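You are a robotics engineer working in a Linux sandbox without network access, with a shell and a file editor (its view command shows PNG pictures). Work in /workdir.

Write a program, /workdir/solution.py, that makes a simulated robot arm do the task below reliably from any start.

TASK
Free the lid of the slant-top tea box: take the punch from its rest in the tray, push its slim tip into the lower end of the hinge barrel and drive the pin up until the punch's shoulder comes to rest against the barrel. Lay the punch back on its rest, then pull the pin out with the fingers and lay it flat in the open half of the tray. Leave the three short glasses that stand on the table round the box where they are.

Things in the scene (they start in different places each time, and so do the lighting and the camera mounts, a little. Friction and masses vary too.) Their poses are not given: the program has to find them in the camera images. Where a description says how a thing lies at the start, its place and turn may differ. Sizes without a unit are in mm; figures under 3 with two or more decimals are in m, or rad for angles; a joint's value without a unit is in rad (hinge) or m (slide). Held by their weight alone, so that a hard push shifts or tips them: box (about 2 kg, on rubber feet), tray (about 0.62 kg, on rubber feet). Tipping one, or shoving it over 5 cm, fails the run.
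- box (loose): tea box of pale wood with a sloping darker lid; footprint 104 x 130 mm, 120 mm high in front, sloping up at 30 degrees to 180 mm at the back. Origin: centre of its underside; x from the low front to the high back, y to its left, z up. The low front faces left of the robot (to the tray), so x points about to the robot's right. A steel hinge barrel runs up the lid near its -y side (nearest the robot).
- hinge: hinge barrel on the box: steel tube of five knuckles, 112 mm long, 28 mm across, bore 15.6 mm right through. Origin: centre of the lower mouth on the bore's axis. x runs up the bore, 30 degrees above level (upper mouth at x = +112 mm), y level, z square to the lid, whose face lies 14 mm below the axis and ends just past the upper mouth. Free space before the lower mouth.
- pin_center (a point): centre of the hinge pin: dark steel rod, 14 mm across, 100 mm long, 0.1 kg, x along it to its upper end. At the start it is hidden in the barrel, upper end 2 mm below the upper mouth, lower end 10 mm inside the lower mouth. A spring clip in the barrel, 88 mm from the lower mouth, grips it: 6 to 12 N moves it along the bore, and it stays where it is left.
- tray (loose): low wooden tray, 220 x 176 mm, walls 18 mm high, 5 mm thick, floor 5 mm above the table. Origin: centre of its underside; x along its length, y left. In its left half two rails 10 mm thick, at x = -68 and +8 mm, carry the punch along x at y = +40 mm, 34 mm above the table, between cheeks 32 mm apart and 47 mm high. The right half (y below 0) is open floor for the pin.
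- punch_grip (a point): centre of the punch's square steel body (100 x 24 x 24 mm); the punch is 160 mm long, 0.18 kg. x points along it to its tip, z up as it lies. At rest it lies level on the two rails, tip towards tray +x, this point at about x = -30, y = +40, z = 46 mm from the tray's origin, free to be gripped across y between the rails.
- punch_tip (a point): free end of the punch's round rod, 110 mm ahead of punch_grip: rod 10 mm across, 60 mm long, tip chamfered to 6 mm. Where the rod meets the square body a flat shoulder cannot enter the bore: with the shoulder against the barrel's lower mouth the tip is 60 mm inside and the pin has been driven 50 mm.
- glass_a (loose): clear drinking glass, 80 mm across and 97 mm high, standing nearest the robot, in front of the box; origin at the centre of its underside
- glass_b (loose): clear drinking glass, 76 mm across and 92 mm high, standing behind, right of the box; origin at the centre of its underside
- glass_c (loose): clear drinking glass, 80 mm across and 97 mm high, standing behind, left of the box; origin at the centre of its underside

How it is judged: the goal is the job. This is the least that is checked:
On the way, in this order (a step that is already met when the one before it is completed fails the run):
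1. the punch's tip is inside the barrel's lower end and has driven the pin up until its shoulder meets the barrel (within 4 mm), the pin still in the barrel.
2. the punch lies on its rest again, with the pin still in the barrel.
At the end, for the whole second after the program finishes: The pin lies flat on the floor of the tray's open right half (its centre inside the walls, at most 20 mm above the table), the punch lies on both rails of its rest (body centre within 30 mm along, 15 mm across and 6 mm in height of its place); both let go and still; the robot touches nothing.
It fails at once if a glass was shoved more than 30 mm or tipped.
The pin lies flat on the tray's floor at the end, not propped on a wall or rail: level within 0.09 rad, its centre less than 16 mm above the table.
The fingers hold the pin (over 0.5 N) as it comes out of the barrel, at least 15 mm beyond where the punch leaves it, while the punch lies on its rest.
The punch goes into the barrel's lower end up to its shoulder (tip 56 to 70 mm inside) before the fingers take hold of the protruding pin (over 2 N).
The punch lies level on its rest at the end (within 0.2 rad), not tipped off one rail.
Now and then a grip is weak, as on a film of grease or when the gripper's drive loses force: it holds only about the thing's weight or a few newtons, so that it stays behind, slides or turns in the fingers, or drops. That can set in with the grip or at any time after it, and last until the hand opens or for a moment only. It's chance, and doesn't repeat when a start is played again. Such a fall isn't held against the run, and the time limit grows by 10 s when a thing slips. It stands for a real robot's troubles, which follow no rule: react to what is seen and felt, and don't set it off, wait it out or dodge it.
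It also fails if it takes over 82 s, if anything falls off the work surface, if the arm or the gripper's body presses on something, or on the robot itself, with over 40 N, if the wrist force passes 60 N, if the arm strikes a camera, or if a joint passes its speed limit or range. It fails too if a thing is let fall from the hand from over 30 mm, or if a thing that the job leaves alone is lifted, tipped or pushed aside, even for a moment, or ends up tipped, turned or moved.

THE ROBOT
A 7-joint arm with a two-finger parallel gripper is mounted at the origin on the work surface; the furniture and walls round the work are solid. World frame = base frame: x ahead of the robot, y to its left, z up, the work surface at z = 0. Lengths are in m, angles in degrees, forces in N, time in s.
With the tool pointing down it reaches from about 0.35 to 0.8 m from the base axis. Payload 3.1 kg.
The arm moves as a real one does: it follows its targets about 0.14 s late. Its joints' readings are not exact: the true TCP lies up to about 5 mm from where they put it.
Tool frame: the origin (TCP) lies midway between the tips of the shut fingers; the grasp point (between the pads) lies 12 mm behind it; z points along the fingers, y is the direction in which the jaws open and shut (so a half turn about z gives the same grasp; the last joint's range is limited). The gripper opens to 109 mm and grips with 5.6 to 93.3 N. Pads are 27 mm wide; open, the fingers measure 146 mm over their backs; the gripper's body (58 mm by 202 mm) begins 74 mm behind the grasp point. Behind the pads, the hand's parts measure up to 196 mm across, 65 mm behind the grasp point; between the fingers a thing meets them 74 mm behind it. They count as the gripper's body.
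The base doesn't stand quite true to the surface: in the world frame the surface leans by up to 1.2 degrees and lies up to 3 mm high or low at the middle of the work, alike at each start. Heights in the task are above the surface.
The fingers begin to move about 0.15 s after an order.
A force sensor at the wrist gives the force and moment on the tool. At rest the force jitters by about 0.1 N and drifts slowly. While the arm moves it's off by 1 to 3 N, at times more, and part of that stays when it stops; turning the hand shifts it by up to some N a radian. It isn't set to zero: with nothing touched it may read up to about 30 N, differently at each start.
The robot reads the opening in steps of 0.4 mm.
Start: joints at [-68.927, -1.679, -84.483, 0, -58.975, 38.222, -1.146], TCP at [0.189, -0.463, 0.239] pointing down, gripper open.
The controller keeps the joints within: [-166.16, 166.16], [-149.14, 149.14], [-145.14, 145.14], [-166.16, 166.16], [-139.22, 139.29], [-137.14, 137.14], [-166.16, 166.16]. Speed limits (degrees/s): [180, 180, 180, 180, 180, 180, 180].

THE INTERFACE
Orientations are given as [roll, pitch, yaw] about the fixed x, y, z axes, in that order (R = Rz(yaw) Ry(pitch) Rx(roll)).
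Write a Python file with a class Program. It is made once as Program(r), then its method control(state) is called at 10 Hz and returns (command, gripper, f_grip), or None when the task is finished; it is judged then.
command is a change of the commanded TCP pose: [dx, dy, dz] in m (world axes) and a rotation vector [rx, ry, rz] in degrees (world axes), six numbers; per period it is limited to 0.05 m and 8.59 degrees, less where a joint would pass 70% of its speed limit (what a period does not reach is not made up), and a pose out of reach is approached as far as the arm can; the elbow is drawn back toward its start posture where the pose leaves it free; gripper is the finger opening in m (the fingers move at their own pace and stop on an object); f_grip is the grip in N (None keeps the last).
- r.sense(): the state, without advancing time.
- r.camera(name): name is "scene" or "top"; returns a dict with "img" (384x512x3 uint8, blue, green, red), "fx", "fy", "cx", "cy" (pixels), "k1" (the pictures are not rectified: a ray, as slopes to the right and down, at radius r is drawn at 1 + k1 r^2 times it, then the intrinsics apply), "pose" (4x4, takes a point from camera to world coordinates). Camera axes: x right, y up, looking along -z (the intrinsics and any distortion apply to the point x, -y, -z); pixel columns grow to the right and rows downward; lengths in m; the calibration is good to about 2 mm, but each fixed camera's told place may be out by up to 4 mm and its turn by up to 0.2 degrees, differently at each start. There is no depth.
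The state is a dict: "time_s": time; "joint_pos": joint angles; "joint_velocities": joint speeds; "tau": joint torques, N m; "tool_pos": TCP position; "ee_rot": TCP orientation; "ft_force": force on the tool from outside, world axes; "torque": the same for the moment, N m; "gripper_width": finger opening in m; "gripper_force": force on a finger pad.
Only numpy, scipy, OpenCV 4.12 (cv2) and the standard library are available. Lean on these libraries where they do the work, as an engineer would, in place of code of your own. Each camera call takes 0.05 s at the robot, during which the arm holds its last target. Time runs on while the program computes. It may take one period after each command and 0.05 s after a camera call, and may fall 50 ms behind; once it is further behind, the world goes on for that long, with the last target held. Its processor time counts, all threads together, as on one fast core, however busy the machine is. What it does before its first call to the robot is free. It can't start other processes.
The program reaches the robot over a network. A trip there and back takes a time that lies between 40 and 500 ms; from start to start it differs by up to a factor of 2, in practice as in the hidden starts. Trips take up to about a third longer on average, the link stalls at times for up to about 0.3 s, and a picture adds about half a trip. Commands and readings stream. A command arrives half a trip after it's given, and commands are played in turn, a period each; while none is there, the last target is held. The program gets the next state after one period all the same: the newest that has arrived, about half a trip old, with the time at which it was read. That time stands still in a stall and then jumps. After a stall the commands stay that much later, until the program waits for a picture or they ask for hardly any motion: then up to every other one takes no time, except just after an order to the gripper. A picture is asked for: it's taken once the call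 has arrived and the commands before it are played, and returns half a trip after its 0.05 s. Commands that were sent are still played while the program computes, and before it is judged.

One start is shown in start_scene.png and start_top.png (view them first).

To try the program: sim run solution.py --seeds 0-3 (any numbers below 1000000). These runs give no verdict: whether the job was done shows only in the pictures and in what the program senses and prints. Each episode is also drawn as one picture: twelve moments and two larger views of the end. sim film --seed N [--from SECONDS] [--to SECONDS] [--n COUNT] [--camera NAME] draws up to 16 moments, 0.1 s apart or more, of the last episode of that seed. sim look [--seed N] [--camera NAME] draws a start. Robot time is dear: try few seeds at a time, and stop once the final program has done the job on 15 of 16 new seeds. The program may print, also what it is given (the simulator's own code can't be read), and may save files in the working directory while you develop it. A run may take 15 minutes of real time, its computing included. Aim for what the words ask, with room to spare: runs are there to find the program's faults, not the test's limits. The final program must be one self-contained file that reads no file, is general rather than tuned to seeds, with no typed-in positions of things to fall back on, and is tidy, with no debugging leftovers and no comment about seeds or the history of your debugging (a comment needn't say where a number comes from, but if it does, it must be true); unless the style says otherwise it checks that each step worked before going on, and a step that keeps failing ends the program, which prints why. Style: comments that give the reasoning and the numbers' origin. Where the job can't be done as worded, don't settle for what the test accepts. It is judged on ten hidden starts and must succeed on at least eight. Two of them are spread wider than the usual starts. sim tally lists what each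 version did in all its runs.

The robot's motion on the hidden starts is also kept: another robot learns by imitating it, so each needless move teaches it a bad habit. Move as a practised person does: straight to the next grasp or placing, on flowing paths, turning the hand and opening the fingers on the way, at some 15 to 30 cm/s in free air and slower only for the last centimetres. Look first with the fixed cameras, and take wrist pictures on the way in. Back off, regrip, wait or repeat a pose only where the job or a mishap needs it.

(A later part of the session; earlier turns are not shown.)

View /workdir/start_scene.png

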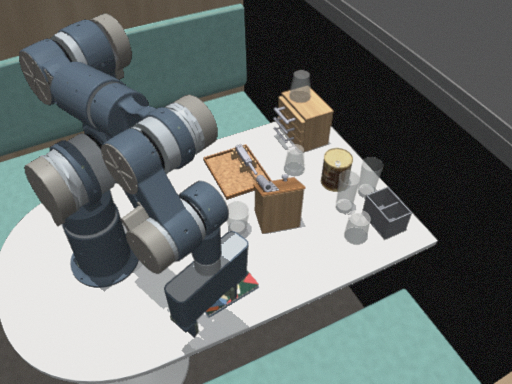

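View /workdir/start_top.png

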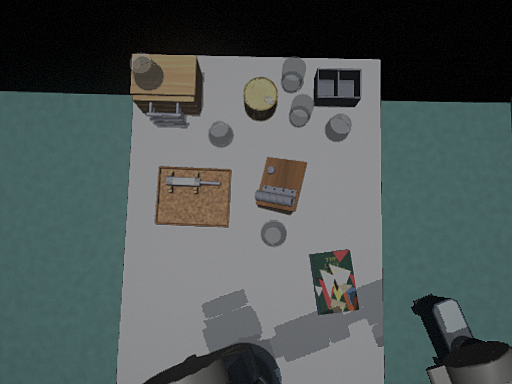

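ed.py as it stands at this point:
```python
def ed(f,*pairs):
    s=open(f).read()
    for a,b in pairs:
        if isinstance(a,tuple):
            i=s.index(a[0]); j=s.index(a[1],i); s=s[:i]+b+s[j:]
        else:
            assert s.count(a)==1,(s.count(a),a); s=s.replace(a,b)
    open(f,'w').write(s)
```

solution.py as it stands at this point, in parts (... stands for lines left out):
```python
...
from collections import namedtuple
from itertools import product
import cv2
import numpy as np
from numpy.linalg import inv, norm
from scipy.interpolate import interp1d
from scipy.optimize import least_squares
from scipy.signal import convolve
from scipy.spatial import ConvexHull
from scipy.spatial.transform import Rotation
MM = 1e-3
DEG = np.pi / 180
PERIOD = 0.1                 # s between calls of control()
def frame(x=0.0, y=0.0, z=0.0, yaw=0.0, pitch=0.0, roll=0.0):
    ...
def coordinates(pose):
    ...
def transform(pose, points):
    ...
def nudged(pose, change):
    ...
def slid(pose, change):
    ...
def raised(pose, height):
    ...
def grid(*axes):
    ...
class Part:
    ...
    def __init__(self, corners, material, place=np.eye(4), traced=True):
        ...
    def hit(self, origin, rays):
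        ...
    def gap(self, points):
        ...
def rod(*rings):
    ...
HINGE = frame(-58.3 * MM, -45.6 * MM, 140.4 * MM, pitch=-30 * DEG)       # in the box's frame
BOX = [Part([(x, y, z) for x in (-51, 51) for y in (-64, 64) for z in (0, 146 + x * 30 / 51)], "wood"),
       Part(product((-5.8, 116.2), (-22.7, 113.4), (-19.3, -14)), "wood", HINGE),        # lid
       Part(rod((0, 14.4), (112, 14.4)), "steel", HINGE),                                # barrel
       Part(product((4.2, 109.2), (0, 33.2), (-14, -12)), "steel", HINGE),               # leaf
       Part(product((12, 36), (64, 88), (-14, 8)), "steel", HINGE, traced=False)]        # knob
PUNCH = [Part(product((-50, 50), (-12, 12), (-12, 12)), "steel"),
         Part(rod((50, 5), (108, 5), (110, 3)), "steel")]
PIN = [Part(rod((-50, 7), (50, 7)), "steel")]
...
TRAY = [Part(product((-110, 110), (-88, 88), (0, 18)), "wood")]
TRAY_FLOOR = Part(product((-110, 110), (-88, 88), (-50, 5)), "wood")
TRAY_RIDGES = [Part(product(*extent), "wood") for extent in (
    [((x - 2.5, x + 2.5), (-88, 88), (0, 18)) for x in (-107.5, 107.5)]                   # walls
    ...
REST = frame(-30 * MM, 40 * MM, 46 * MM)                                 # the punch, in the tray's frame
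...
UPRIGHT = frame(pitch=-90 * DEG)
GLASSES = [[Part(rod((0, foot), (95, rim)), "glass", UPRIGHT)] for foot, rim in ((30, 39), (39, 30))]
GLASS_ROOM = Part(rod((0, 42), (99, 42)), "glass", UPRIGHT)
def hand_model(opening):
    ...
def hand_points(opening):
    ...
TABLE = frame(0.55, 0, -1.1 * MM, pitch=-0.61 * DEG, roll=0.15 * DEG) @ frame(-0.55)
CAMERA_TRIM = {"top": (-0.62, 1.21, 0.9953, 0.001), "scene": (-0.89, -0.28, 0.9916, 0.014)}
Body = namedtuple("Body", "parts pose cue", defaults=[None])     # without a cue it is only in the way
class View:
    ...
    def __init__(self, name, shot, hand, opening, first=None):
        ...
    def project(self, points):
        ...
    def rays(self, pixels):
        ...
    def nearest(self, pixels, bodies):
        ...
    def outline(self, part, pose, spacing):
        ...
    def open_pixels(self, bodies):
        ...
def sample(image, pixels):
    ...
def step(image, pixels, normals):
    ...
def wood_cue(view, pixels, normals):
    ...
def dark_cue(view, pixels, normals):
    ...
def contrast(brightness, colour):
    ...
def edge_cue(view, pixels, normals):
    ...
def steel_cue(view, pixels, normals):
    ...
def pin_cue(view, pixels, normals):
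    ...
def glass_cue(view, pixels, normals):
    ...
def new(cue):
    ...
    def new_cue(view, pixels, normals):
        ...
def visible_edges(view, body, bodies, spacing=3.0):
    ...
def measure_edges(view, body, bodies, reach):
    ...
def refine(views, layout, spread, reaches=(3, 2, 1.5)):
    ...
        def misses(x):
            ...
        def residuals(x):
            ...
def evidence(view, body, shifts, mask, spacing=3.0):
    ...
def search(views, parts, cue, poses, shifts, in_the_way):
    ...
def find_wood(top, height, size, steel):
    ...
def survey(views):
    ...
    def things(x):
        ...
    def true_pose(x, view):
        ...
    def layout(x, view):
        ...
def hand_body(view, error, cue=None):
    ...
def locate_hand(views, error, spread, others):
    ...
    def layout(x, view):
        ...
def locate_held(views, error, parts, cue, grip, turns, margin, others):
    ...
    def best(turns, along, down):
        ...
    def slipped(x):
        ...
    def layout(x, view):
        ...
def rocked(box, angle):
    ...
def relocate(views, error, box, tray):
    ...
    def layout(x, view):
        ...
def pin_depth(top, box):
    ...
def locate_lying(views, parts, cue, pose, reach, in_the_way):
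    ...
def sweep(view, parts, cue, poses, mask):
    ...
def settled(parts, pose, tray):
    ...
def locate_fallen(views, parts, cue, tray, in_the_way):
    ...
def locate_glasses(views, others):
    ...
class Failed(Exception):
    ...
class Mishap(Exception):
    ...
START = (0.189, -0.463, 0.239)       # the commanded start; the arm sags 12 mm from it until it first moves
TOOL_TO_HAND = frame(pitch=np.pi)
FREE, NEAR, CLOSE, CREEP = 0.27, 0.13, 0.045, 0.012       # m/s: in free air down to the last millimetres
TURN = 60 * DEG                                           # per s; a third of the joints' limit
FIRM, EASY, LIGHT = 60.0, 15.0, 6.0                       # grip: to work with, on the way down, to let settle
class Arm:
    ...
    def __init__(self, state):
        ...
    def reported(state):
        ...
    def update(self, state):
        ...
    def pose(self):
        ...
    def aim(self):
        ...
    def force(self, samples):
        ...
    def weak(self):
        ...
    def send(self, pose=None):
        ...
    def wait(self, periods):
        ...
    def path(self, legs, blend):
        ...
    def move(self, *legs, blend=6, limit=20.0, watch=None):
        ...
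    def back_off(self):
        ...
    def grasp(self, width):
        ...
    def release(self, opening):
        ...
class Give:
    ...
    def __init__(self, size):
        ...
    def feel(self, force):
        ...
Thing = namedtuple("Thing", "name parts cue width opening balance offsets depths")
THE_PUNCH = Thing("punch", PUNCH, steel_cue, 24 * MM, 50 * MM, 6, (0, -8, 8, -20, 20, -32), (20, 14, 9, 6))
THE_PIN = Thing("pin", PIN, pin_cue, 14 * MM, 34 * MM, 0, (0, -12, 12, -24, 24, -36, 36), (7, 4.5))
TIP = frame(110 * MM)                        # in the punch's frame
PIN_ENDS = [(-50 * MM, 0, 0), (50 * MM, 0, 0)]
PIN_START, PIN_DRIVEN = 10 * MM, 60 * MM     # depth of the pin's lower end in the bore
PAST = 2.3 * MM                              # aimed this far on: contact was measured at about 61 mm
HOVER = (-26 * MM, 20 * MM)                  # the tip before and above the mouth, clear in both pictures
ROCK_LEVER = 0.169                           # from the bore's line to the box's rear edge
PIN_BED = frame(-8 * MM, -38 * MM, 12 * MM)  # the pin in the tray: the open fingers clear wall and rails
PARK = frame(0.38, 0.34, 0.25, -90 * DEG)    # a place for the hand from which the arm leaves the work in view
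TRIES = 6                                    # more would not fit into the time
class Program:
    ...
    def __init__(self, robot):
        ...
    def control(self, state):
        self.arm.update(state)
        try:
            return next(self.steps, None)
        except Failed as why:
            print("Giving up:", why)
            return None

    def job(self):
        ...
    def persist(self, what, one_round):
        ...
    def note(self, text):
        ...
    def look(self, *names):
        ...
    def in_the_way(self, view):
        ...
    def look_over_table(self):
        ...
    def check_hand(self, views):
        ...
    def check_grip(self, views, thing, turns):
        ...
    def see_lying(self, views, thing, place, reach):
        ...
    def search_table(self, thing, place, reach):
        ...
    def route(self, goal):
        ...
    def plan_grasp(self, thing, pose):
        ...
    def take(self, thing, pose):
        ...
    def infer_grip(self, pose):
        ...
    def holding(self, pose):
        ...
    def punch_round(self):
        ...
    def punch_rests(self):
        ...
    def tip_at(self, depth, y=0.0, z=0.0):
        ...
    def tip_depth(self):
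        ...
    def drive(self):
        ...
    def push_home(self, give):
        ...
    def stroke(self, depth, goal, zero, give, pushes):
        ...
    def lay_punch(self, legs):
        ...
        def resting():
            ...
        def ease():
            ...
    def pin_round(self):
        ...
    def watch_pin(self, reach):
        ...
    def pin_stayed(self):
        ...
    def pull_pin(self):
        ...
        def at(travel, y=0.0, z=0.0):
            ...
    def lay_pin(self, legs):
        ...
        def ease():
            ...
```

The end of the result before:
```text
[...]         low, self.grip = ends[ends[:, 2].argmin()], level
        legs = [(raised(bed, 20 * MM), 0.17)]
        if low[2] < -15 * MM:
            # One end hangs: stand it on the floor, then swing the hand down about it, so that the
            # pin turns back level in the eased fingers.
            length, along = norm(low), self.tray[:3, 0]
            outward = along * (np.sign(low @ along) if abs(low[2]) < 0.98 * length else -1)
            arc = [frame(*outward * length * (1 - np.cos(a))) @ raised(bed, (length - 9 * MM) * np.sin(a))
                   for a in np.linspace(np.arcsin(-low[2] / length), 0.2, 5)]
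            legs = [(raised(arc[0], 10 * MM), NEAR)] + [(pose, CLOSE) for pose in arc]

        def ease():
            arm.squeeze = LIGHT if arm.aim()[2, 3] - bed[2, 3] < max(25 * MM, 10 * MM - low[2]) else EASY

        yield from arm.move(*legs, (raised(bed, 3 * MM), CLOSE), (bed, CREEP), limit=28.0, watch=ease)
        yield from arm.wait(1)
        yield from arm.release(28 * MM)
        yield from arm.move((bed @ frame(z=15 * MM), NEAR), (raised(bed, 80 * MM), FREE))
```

```bash
cd /workdir && python - <<'E'
from ed import ed
ed('solution.py',("        except Failed as why:\n            print(\"Giving up:\", why)","        except (Failed, Mishap) as why:          # a mishap gets here only if it came while mending another\n            print(\"Giving up:\", why)"))
E
grep -n '^def \|^class \|^# ---' solution.py | tr '\n' '|' | cut -c1-3000; sed -n 1,165p solution.py
```

```text
32:# ---------------------------------------------------------------- geometry|34:def frame(x=0.0, y=0.0, z=0.0, yaw=0.0, pitch=0.0, roll=0.0):|43:def coordinates(pose):|48:def transform(pose, points):|52:def nudged(pose, change):|60:def slid(pose, change):|65:def raised(pose, height):|69:def grid(*axes):|74:# ------------------------------------------------------------------ models|76:class Part:|98:def rod(*rings):|131:def hand_model(opening):|148:def hand_points(opening):|164:# ------------------------------------------------------------------ vision|169:class View:|241:def sample(image, pixels):|247:def step(image, pixels, normals):|255:def wood_cue(view, pixels, normals):|260:def dark_cue(view, pixels, normals):|265:def contrast(brightness, colour):|270:def edge_cue(view, pixels, normals):|275:def steel_cue(view, pixels, normals):|284:def pin_cue(view, pixels, normals):|291:def glass_cue(view, pixels, normals):|297:def new(cue):|306:def visible_edges(view, body, bodies, spacing=3.0):|324:def measure_edges(view, body, bodies, reach):|342:def refine(views, layout, spread, reaches=(3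, 2, 1.5)):|376:def evidence(view, body, shifts, mask, spacing=3.0):|390:def search(views, parts, cue, poses, shifts, in_the_way):|399:# ---------------------------------------------------------- finding things|401:def find_wood(top, height, size, steel):|423:def survey(views):|453:def hand_body(view, error, cue=None):|457:def locate_hand(views, error, spread, others):|472:def locate_held(views, error, parts, cue, grip, turns, margin, others):|502:def rocked(box, angle):|507:def relocate(views, error, box, tray):|519:def pin_depth(top, box):|537:def locate_lying(views, parts, cue, pose, reach, in_the_way):|548:def sweep(view, parts, cue, poses, mask):|566:def settled(parts, pose, tray):|581:def locate_fallen(views, parts, cue, tray, in_the_way):|607:def locate_glasses(views, others):|623:# ------------------------------------------------------------------ motion|625:class Failed(Exception):|629:class Mishap(Exception):|640:class Arm:|765:class Give:|783:# --------------------------------------------------------------------- job|803:class Program:|
"""Drives the hinge pin of the tea box up with the punch, pulls it out and lays both in the tray.

The plan:
 1. One picture from each fixed camera gives box, tray and punch, by fitting outlines of models.
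 2. The punch is carried to just before the barrel. A second look there measures the hand against the
    box, which takes out the arm's and the cameras' errors: they exceed the bore's 2.8 mm of play.
 3. It is pushed in by feel. Sight and force must both show that the shoulder has met the barrel.
 4. The punch is laid back and seen to rest; the pin is pulled, laid down and seen to lie still.
A grip that goes weak shows in the fingers' force and opening, or in the pictures. The thing is then
laid down, or looked for if it fell, and taken afresh. A step that keeps failing ends the program.

"Measured" means measured in practice runs; other sizes are the task's. Units are m, rad and N, except
that models and lists of offsets are written in mm.
"""
from collections import namedtuple
from itertools import product

import cv2
import numpy as np
from numpy.linalg import inv, norm
from scipy.interpolate import interp1d
from scipy.optimize import least_squares
from scipy.signal import convolve
from scipy.spatial import ConvexHull
from scipy.spatial.transform import Rotation

MM = 1e-3
DEG = np.pi / 180
PERIOD = 0.1                 # s between calls of control()


# ---------------------------------------------------------------- geometry

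def frame(x=0.0, y=0.0, z=0.0, yaw=0.0, pitch=0.0, roll=0.0):
    """4x4 pose with R = Rz(yaw) Ry(pitch) Rx(roll); a positive pitch lowers the x axis."""
    (cy, cp, cr), (sy, sp, sr) = np.cos([yaw, pitch, roll]), np.sin([yaw, pitch, roll])
    return np.array([[cy * cp, cy * sp * sr - sy * cr, cy * sp * cr + sy * sr, x],
                     [sy * cp, sy * sp * sr + cy * cr, sy * sp * cr - cy * sr, y],
                     [-sp, cp * sr, cp * cr, z],
                     [0.0, 0.0, 0.0, 1.0]])


def coordinates(pose):
    """The six numbers that frame() turns into this pose."""
    return np.r_[pose[:3, 3], Rotation.from_matrix(pose[:3, :3]).as_euler("ZYX")]


def transform(pose, points):
    return np.asarray(points) @ pose[:3, :3].T + pose[:3, 3]


def nudged(pose, change):
    """The pose shifted by change[:3] and turned about its own origin by change[3:], in world axes."""
    out = pose.copy()
    out[:3, :3] = frame(0, 0, 0, *change[3:])[:3, :3] @ pose[:3, :3]
    out[:3, 3] += change[:3]
    return out


def slid(pose, change):
    """The pose moved in its own ground plane by (x, y, yaw)."""
    return pose @ frame(change[0], change[1], 0, change[2])


def raised(pose, height):
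    return frame(z=height) @ pose


def grid(*axes):
    """All combinations of the values, one to a row."""
    return np.stack(np.meshgrid(*axes, indexing="ij"), -1).reshape(-1, len(axes))


# ------------------------------------------------------------------ models

class Part:
    """A convex piece of a model, from its corners in mm. Untraced parts only hide what is behind."""

    def __init__(self, corners, material, place=np.eye(4), traced=True):
        self.corners = transform(place, np.array(list(corners), float) * MM)
        self.faces = np.unique(ConvexHull(self.corners).equations.round(7), axis=0)
        self.material, self.traced = material, traced

    def hit(self, origin, rays):
        """Distance along each ray to the part, infinite for a miss."""
        slope = rays @ self.faces[:, :3].T
        slope[slope == 0] = 1e-12
        reach = -(self.faces[:, :3] @ origin + self.faces[:, 3]) / slope
        enter = np.where(slope < 0, reach, -np.inf).max(1)
        leave = np.where(slope > 0, reach, np.inf).min(1)
        return np.where(enter < leave, enter, np.inf)

    def gap(self, points):
        """Lower bound of each point's distance from the part, negative inside."""
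        return (points @ self.faces[:, :3].T + self.faces[:, 3]).max(-1)


def rod(*rings):
    """Corners of a round piece along x, from (x, radius) pairs."""
    return [(x, r * np.cos(a), r * np.sin(a)) for x, r in rings for a in np.arange(16) * np.pi / 8]


# What the task leaves out (the barrel's place on the box, lid, leaf, knob, the hand's outline) was
# measured in pictures, as was the last millimetre or so of the box and barrel.
HINGE = frame(-58.3 * MM, -45.6 * MM, 140.4 * MM, pitch=-30 * DEG)       # in the box's frame
BOX = [Part([(x, y, z) for x in (-51, 51) for y in (-64, 64) for z in (0, 146 + x * 30 / 51)], "wood"),
       Part(product((-5.8, 116.2), (-22.7, 113.4), (-19.3, -14)), "wood", HINGE),        # lid
       Part(rod((0, 14.4), (112, 14.4)), "steel", HINGE),                                # barrel
       Part(product((4.2, 109.2), (0, 33.2), (-14, -12)), "steel", HINGE),               # leaf
       Part(product((12, 36), (64, 88), (-14, 8)), "steel", HINGE, traced=False)]        # knob
PUNCH = [Part(product((-50, 50), (-12, 12), (-12, 12)), "steel"),
         Part(rod((50, 5), (108, 5), (110, 3)), "steel")]
PIN = [Part(rod((-50, 7), (50, 7)), "steel")]

# The cameras need only the tray's outline; the fingers and fallen things need its solid pieces.
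TRAY = [Part(product((-110, 110), (-88, 88), (0, 18)), "wood")]
TRAY_FLOOR = Part(product((-110, 110), (-88, 88), (-50, 5)), "wood")
TRAY_RIDGES = [Part(product(*extent), "wood") for extent in (
    [((x - 2.5, x + 2.5), (-88, 88), (0, 18)) for x in (-107.5, 107.5)]                   # walls
    + [((-110, 110), (y - 2.5, y + 2.5), (0, 18)) for y in (-85.5, 85.5)]
    + [((x - 5, x + 5), y, (0, z)) for x in (-68, 8)                                      # rails and cheeks
       for y, z in (((24, 56), 34), ((14, 24), 47), ((56, 66), 47))])]
REST = frame(-30 * MM, 40 * MM, 46 * MM)                                 # the punch, in the tray's frame

# A glass tapers, and may stand either way up. The room kept for it is 2 mm more than the largest.
UPRIGHT = frame(pitch=-90 * DEG)
GLASSES = [[Part(rod((0, foot), (95, rim)), "glass", UPRIGHT)] for foot, rim in ((30, 39), (39, 30))]
GLASS_ROOM = Part(rod((0, 42), (99, 42)), "glass", UPRIGHT)


def hand_model(opening):
    """The gripper in the hand frame: the tool frame turned over about y, so z runs up the fingers."""
    w = opening / MM / 2
    arc = np.arange(4) * 30 * DEG
    section = [(i * (13 + 15 * np.cos(a)), j * (85.5 + 15 * np.sin(a)))
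               for a in arc for i in (-1, 1) for j in (-1, 1)]
    parts = [Part([(x, y, z) for x, y in section for z in (93, 196)], "hand"),                    # body
             Part([(x, y, z) for x, y in section for z in (195, 196.1)], "hand", traced=False)]   # pale back
    for side in (-1, 1):
        parts.append(Part(product((-14, 14), (side * (w + 9.5), side * (w + 17.2)), (0, 82)), "hand"))  # finger
        parts.append(Part(product((-14, 14), (side * (w + 0.5), side * (w + 10)), (0, 43)), "hand"))    # pad
    slides = max(w + 46, 54)
    parts.append(Part(product((-22, 22), (-slides, slides), (77, 93)), "hand", traced=False))
    parts.append(Part(product((-26, 26), (-26, 26), (190, 320)), "hand", traced=False))           # wrist
    return parts


def hand_points(opening):
    """Points over the hand's fingers, slides and body, for checking its clearance."""
    w = opening / MM / 2
    fingers = grid([-14, 0, 14], [-w - 18, -w - 9, -w, w, w + 9, w + 18], [0, 12, 25, 45, 70])
    slides = grid([-22, 22], [-w - 46, w + 46], [77])
    body = grid([-29, 0, 29], np.linspace(-101, 101, 11), [86, 130, 196])
    return np.vstack([fingers, slides, body]) * MM


# These two come from one joint fit to practice pictures of many starts and to touches of the fingertips:
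# the work surface in the world frame, which is alike at each start, and for each camera the
# corrections to its told centre (px), focal length (a factor) and k1.
TABLE = frame(0.55, 0, -1.1 * MM, pitch=-0.61 * DEG, roll=0.15 * DEG) @ frame(-0.55)
CAMERA_TRIM = {"top": (-0.62, 1.21, 0.9953, 0.001), "scene": (-0.89, -0.28, 0.9916, 0.014)}


# ------------------------------------------------------------------ vision
```

```bash
cd /workdir && python - <<'E'
from ed import ed
ed('solution.py',
(" 3. It is pushed in by feel. Sight and force must both show that the shoulder has met the barrel.",
 " 3. It is pushed in by feel, until the pin is seen to be up and the shoulder is found to bear."),
('''"Measured" means measured in practice runs; other sizes are the task's. Units are m, rad and N, except
that models and lists of offsets are written in mm.''',
'''Sizes of things are the task's unless said to be measured, which means in practice runs. Units are
m, rad and N, except that models and lists of offsets and turns are written in mm and degrees.'''),
('''(the barrel's place on the box, lid, leaf, knob, the hand's outline) was
# measured in pictures, as was the last millimetre or so of the box and barrel.''',
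'''(the barrel's place on the box, lid, leaf, knob, cheeks, the hand's outline)
# was measured in pictures, as was the last millimetre or so of the box and barrel.'''))
E
pyflakes solution.py; sim run solution.py --seeds 100-103 | tee f1.log
```

```text
seed 100: ran (27.32 s, 0.46 s of it while the program computed)
  peaks (forces smoothed over 0.04 s; joint_speed as a share of its limit): {'wrist_N': 6.43, 'joint_speed': 0.27}
  printed:
    10.8 s: the shoulder is against the barrel, the pin 61.2 mm up the bore
    14.7 s: the punch lies on its rest
    26.0 s: the pin lies in the tray at x = -11, y = -43 mm
    26.0 s: done
seed 101: ran (26.52 s, 0.42 s of it while the program computed)
  peaks (forces smoothed over 0.04 s; joint_speed as a share of its limit): {'wrist_N': 6.74, 'joint_speed': 0.26}
  printed:
    10.9 s: the shoulder is against the barrel, the pin 58.7 mm up the bore
    14.6 s: the punch lies on its rest
    25.2 s: the pin lies in the tray at x = -4, y = -49 mm
    25.2 s: done
seed 102: ran (27.67 s, 0.49 s of it while the program computed)
  peaks (forces smoothed over 0.04 s; joint_speed as a share of its limit): {'wrist_N': 6.34, 'joint_speed': 0.25}
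  printed:
    11.2 s: the shoulder is against the barrel, the pin 59.2 mm up the bore
    15.0 s: the punch lies on its rest
    26.3 s: the pin lies in the tray at x = -12, y = -42 mm
    26.3 s: done
seed 103: ran (27.12 s, 0.44 s of it while the program computed)
  peaks (forces smoothed over 0.04 s; joint_speed as a share of its limit): {'wrist_N': 6.77, 'joint_speed': 0.26}
  printed:
    11.0 s: the shoulder is against the barrel, the pin 59.7 mm up the bore
    14.7 s: the punch lies on its rest
    25.8 s: the pin lies in the tray at x = -4, y = -48 mm
    25.8 s: done
seed 100 drawn, picture: /workdir/pics/film_50_100.png
seed 101 drawn, picture: /workdir/pics/film_50_101.png
seed 102 drawn, picture: /workdir/pics/film_50_102.png
seed 103 drawn, picture: /workdir/pics/film_50_103.png
4 run
```

```bash
cd /workdir && cat > ends.py <<'E'
import cv2,glob,sys,numpy as np
ims=[]
for s in sys.argv[1:]:
    f=max(glob.glob('pics/film_*_%s.png'%s),key=lambda f:int(f.split('_')[1])); im=cv2.imread(f)
    c=cv2.resize(im[800:990,790:1060],None,fx=2.6,fy=2.6,interpolation=cv2.INTER_CUBIC); cv2.putText(c,s,(5,25),0,.9,(0,0,255),2); ims.append(c)
while len(ims)%2: ims.append(ims[0]*0)
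cv2.imwrite('z.png',np.vstack([np.hstack(ims[i:i+2]) for i in range(0,len(ims),2)]))
E
python ends.py 100 101 102 103
```

View /workdir/z.png

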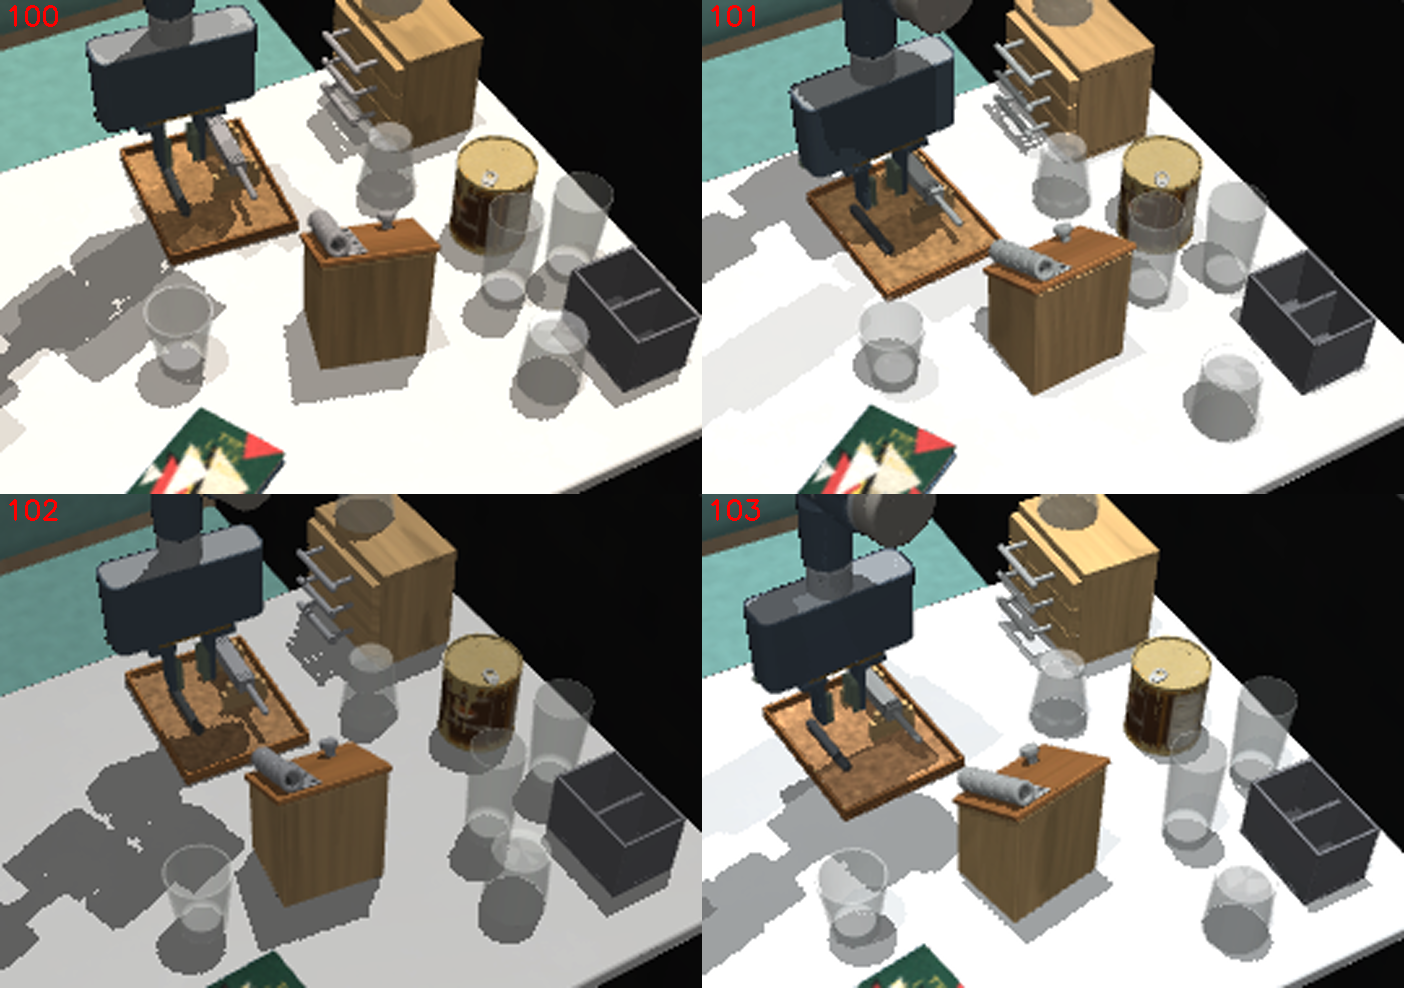

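```bash
cd /workdir && sim run solution.py --seeds 104-109 | tee f2.log | grep -v 'drawn\|printed'; python ends.py 104 105 106 107 108 109
```

View /workdir/z.png

```text
seed 104: ran (26.28 s, 0.34 s of it while the program computed)
  peaks (forces smoothed over 0.04 s; joint_speed as a share of its limit): {'wrist_N': 6.68, 'joint_speed': 0.26}
    10.6 s: the shoulder is against the barrel, the pin 61.2 mm up the bore
    14.3 s: the punch lies on its rest
    25.0 s: the pin lies in the tray at x = -9, y = -48 mm
    25.0 s: done
seed 105: ran (27.53 s, 0.34 s of it while the program computed)
  peaks (forces smoothed over 0.04 s; joint_speed as a share of its limit): {'wrist_N': 6.61, 'joint_speed': 0.25}
    11.1 s: the shoulder is against the barrel, the pin 61.2 mm up the bore
    15.1 s: the punch lies on its rest
    26.2 s: the pin lies in the tray at x = -10, y = -48 mm
    26.2 s: done
seed 106: ran (28.06 s, 0.47 s of it while the program computed)
  peaks (forces smoothed over 0.04 s; joint_speed as a share of its limit): {'wrist_N': 6.44, 'joint_speed': 0.28}
    11.3 s: the shoulder is against the barrel, the pin 61.2 mm up the bore
    15.4 s: the punch lies on its rest
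    26.7 s: the pin lies in the tray at x = -9, y = -47 mm
    26.7 s: done
seed 107: ran (31.02 s, 0.41 s of it while the program computed)
  peaks (forces smoothed over 0.04 s; joint_speed as a share of its limit): {'wrist_N': 6.4, 'joint_speed': 0.28}
    5.9 s: the fingers lost their hold
    6.5 s: the punch lies on its rest
    14.5 s: the shoulder is against the barrel, the pin 60.2 mm up the bore
    18.4 s: the punch lies on its rest
    29.7 s: the pin lies in the tray at x = -7, y = -48 mm
    29.7 s: done
seed 108: ran (32.92 s, 0.54 s of it while the program computed)
  peaks (forces smoothed over 0.04 s; joint_speed as a share of its limit): {'wrist_N': 6.82, 'joint_speed': 0.26}
    7.1 s: the grip is not good enough to push with
    11.1 s: the punch lies on its rest
    17.4 s: the shoulder is against the barrel, the pin 60.7 mm up the bore
    21.1 s: the punch lies on its rest
    31.6 s: the pin lies in the tray at x = -7, y = -44 mm
    31.6 s: done
seed 109: ran (27.25 s, 0.45 s of it while the program computed)
  peaks (forces smoothed over 0.04 s; joint_speed as a share of its limit): {'wrist_N': 6.8, 'joint_speed': 0.26}
    11.2 s: the shoulder is against the barrel, the pin 59.7 mm up the bore
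    14.9 s: the punch lies on its rest
    25.9 s: the pin lies in the tray at x = -9, y = -48 mm
    25.9 s: done
6 run
```

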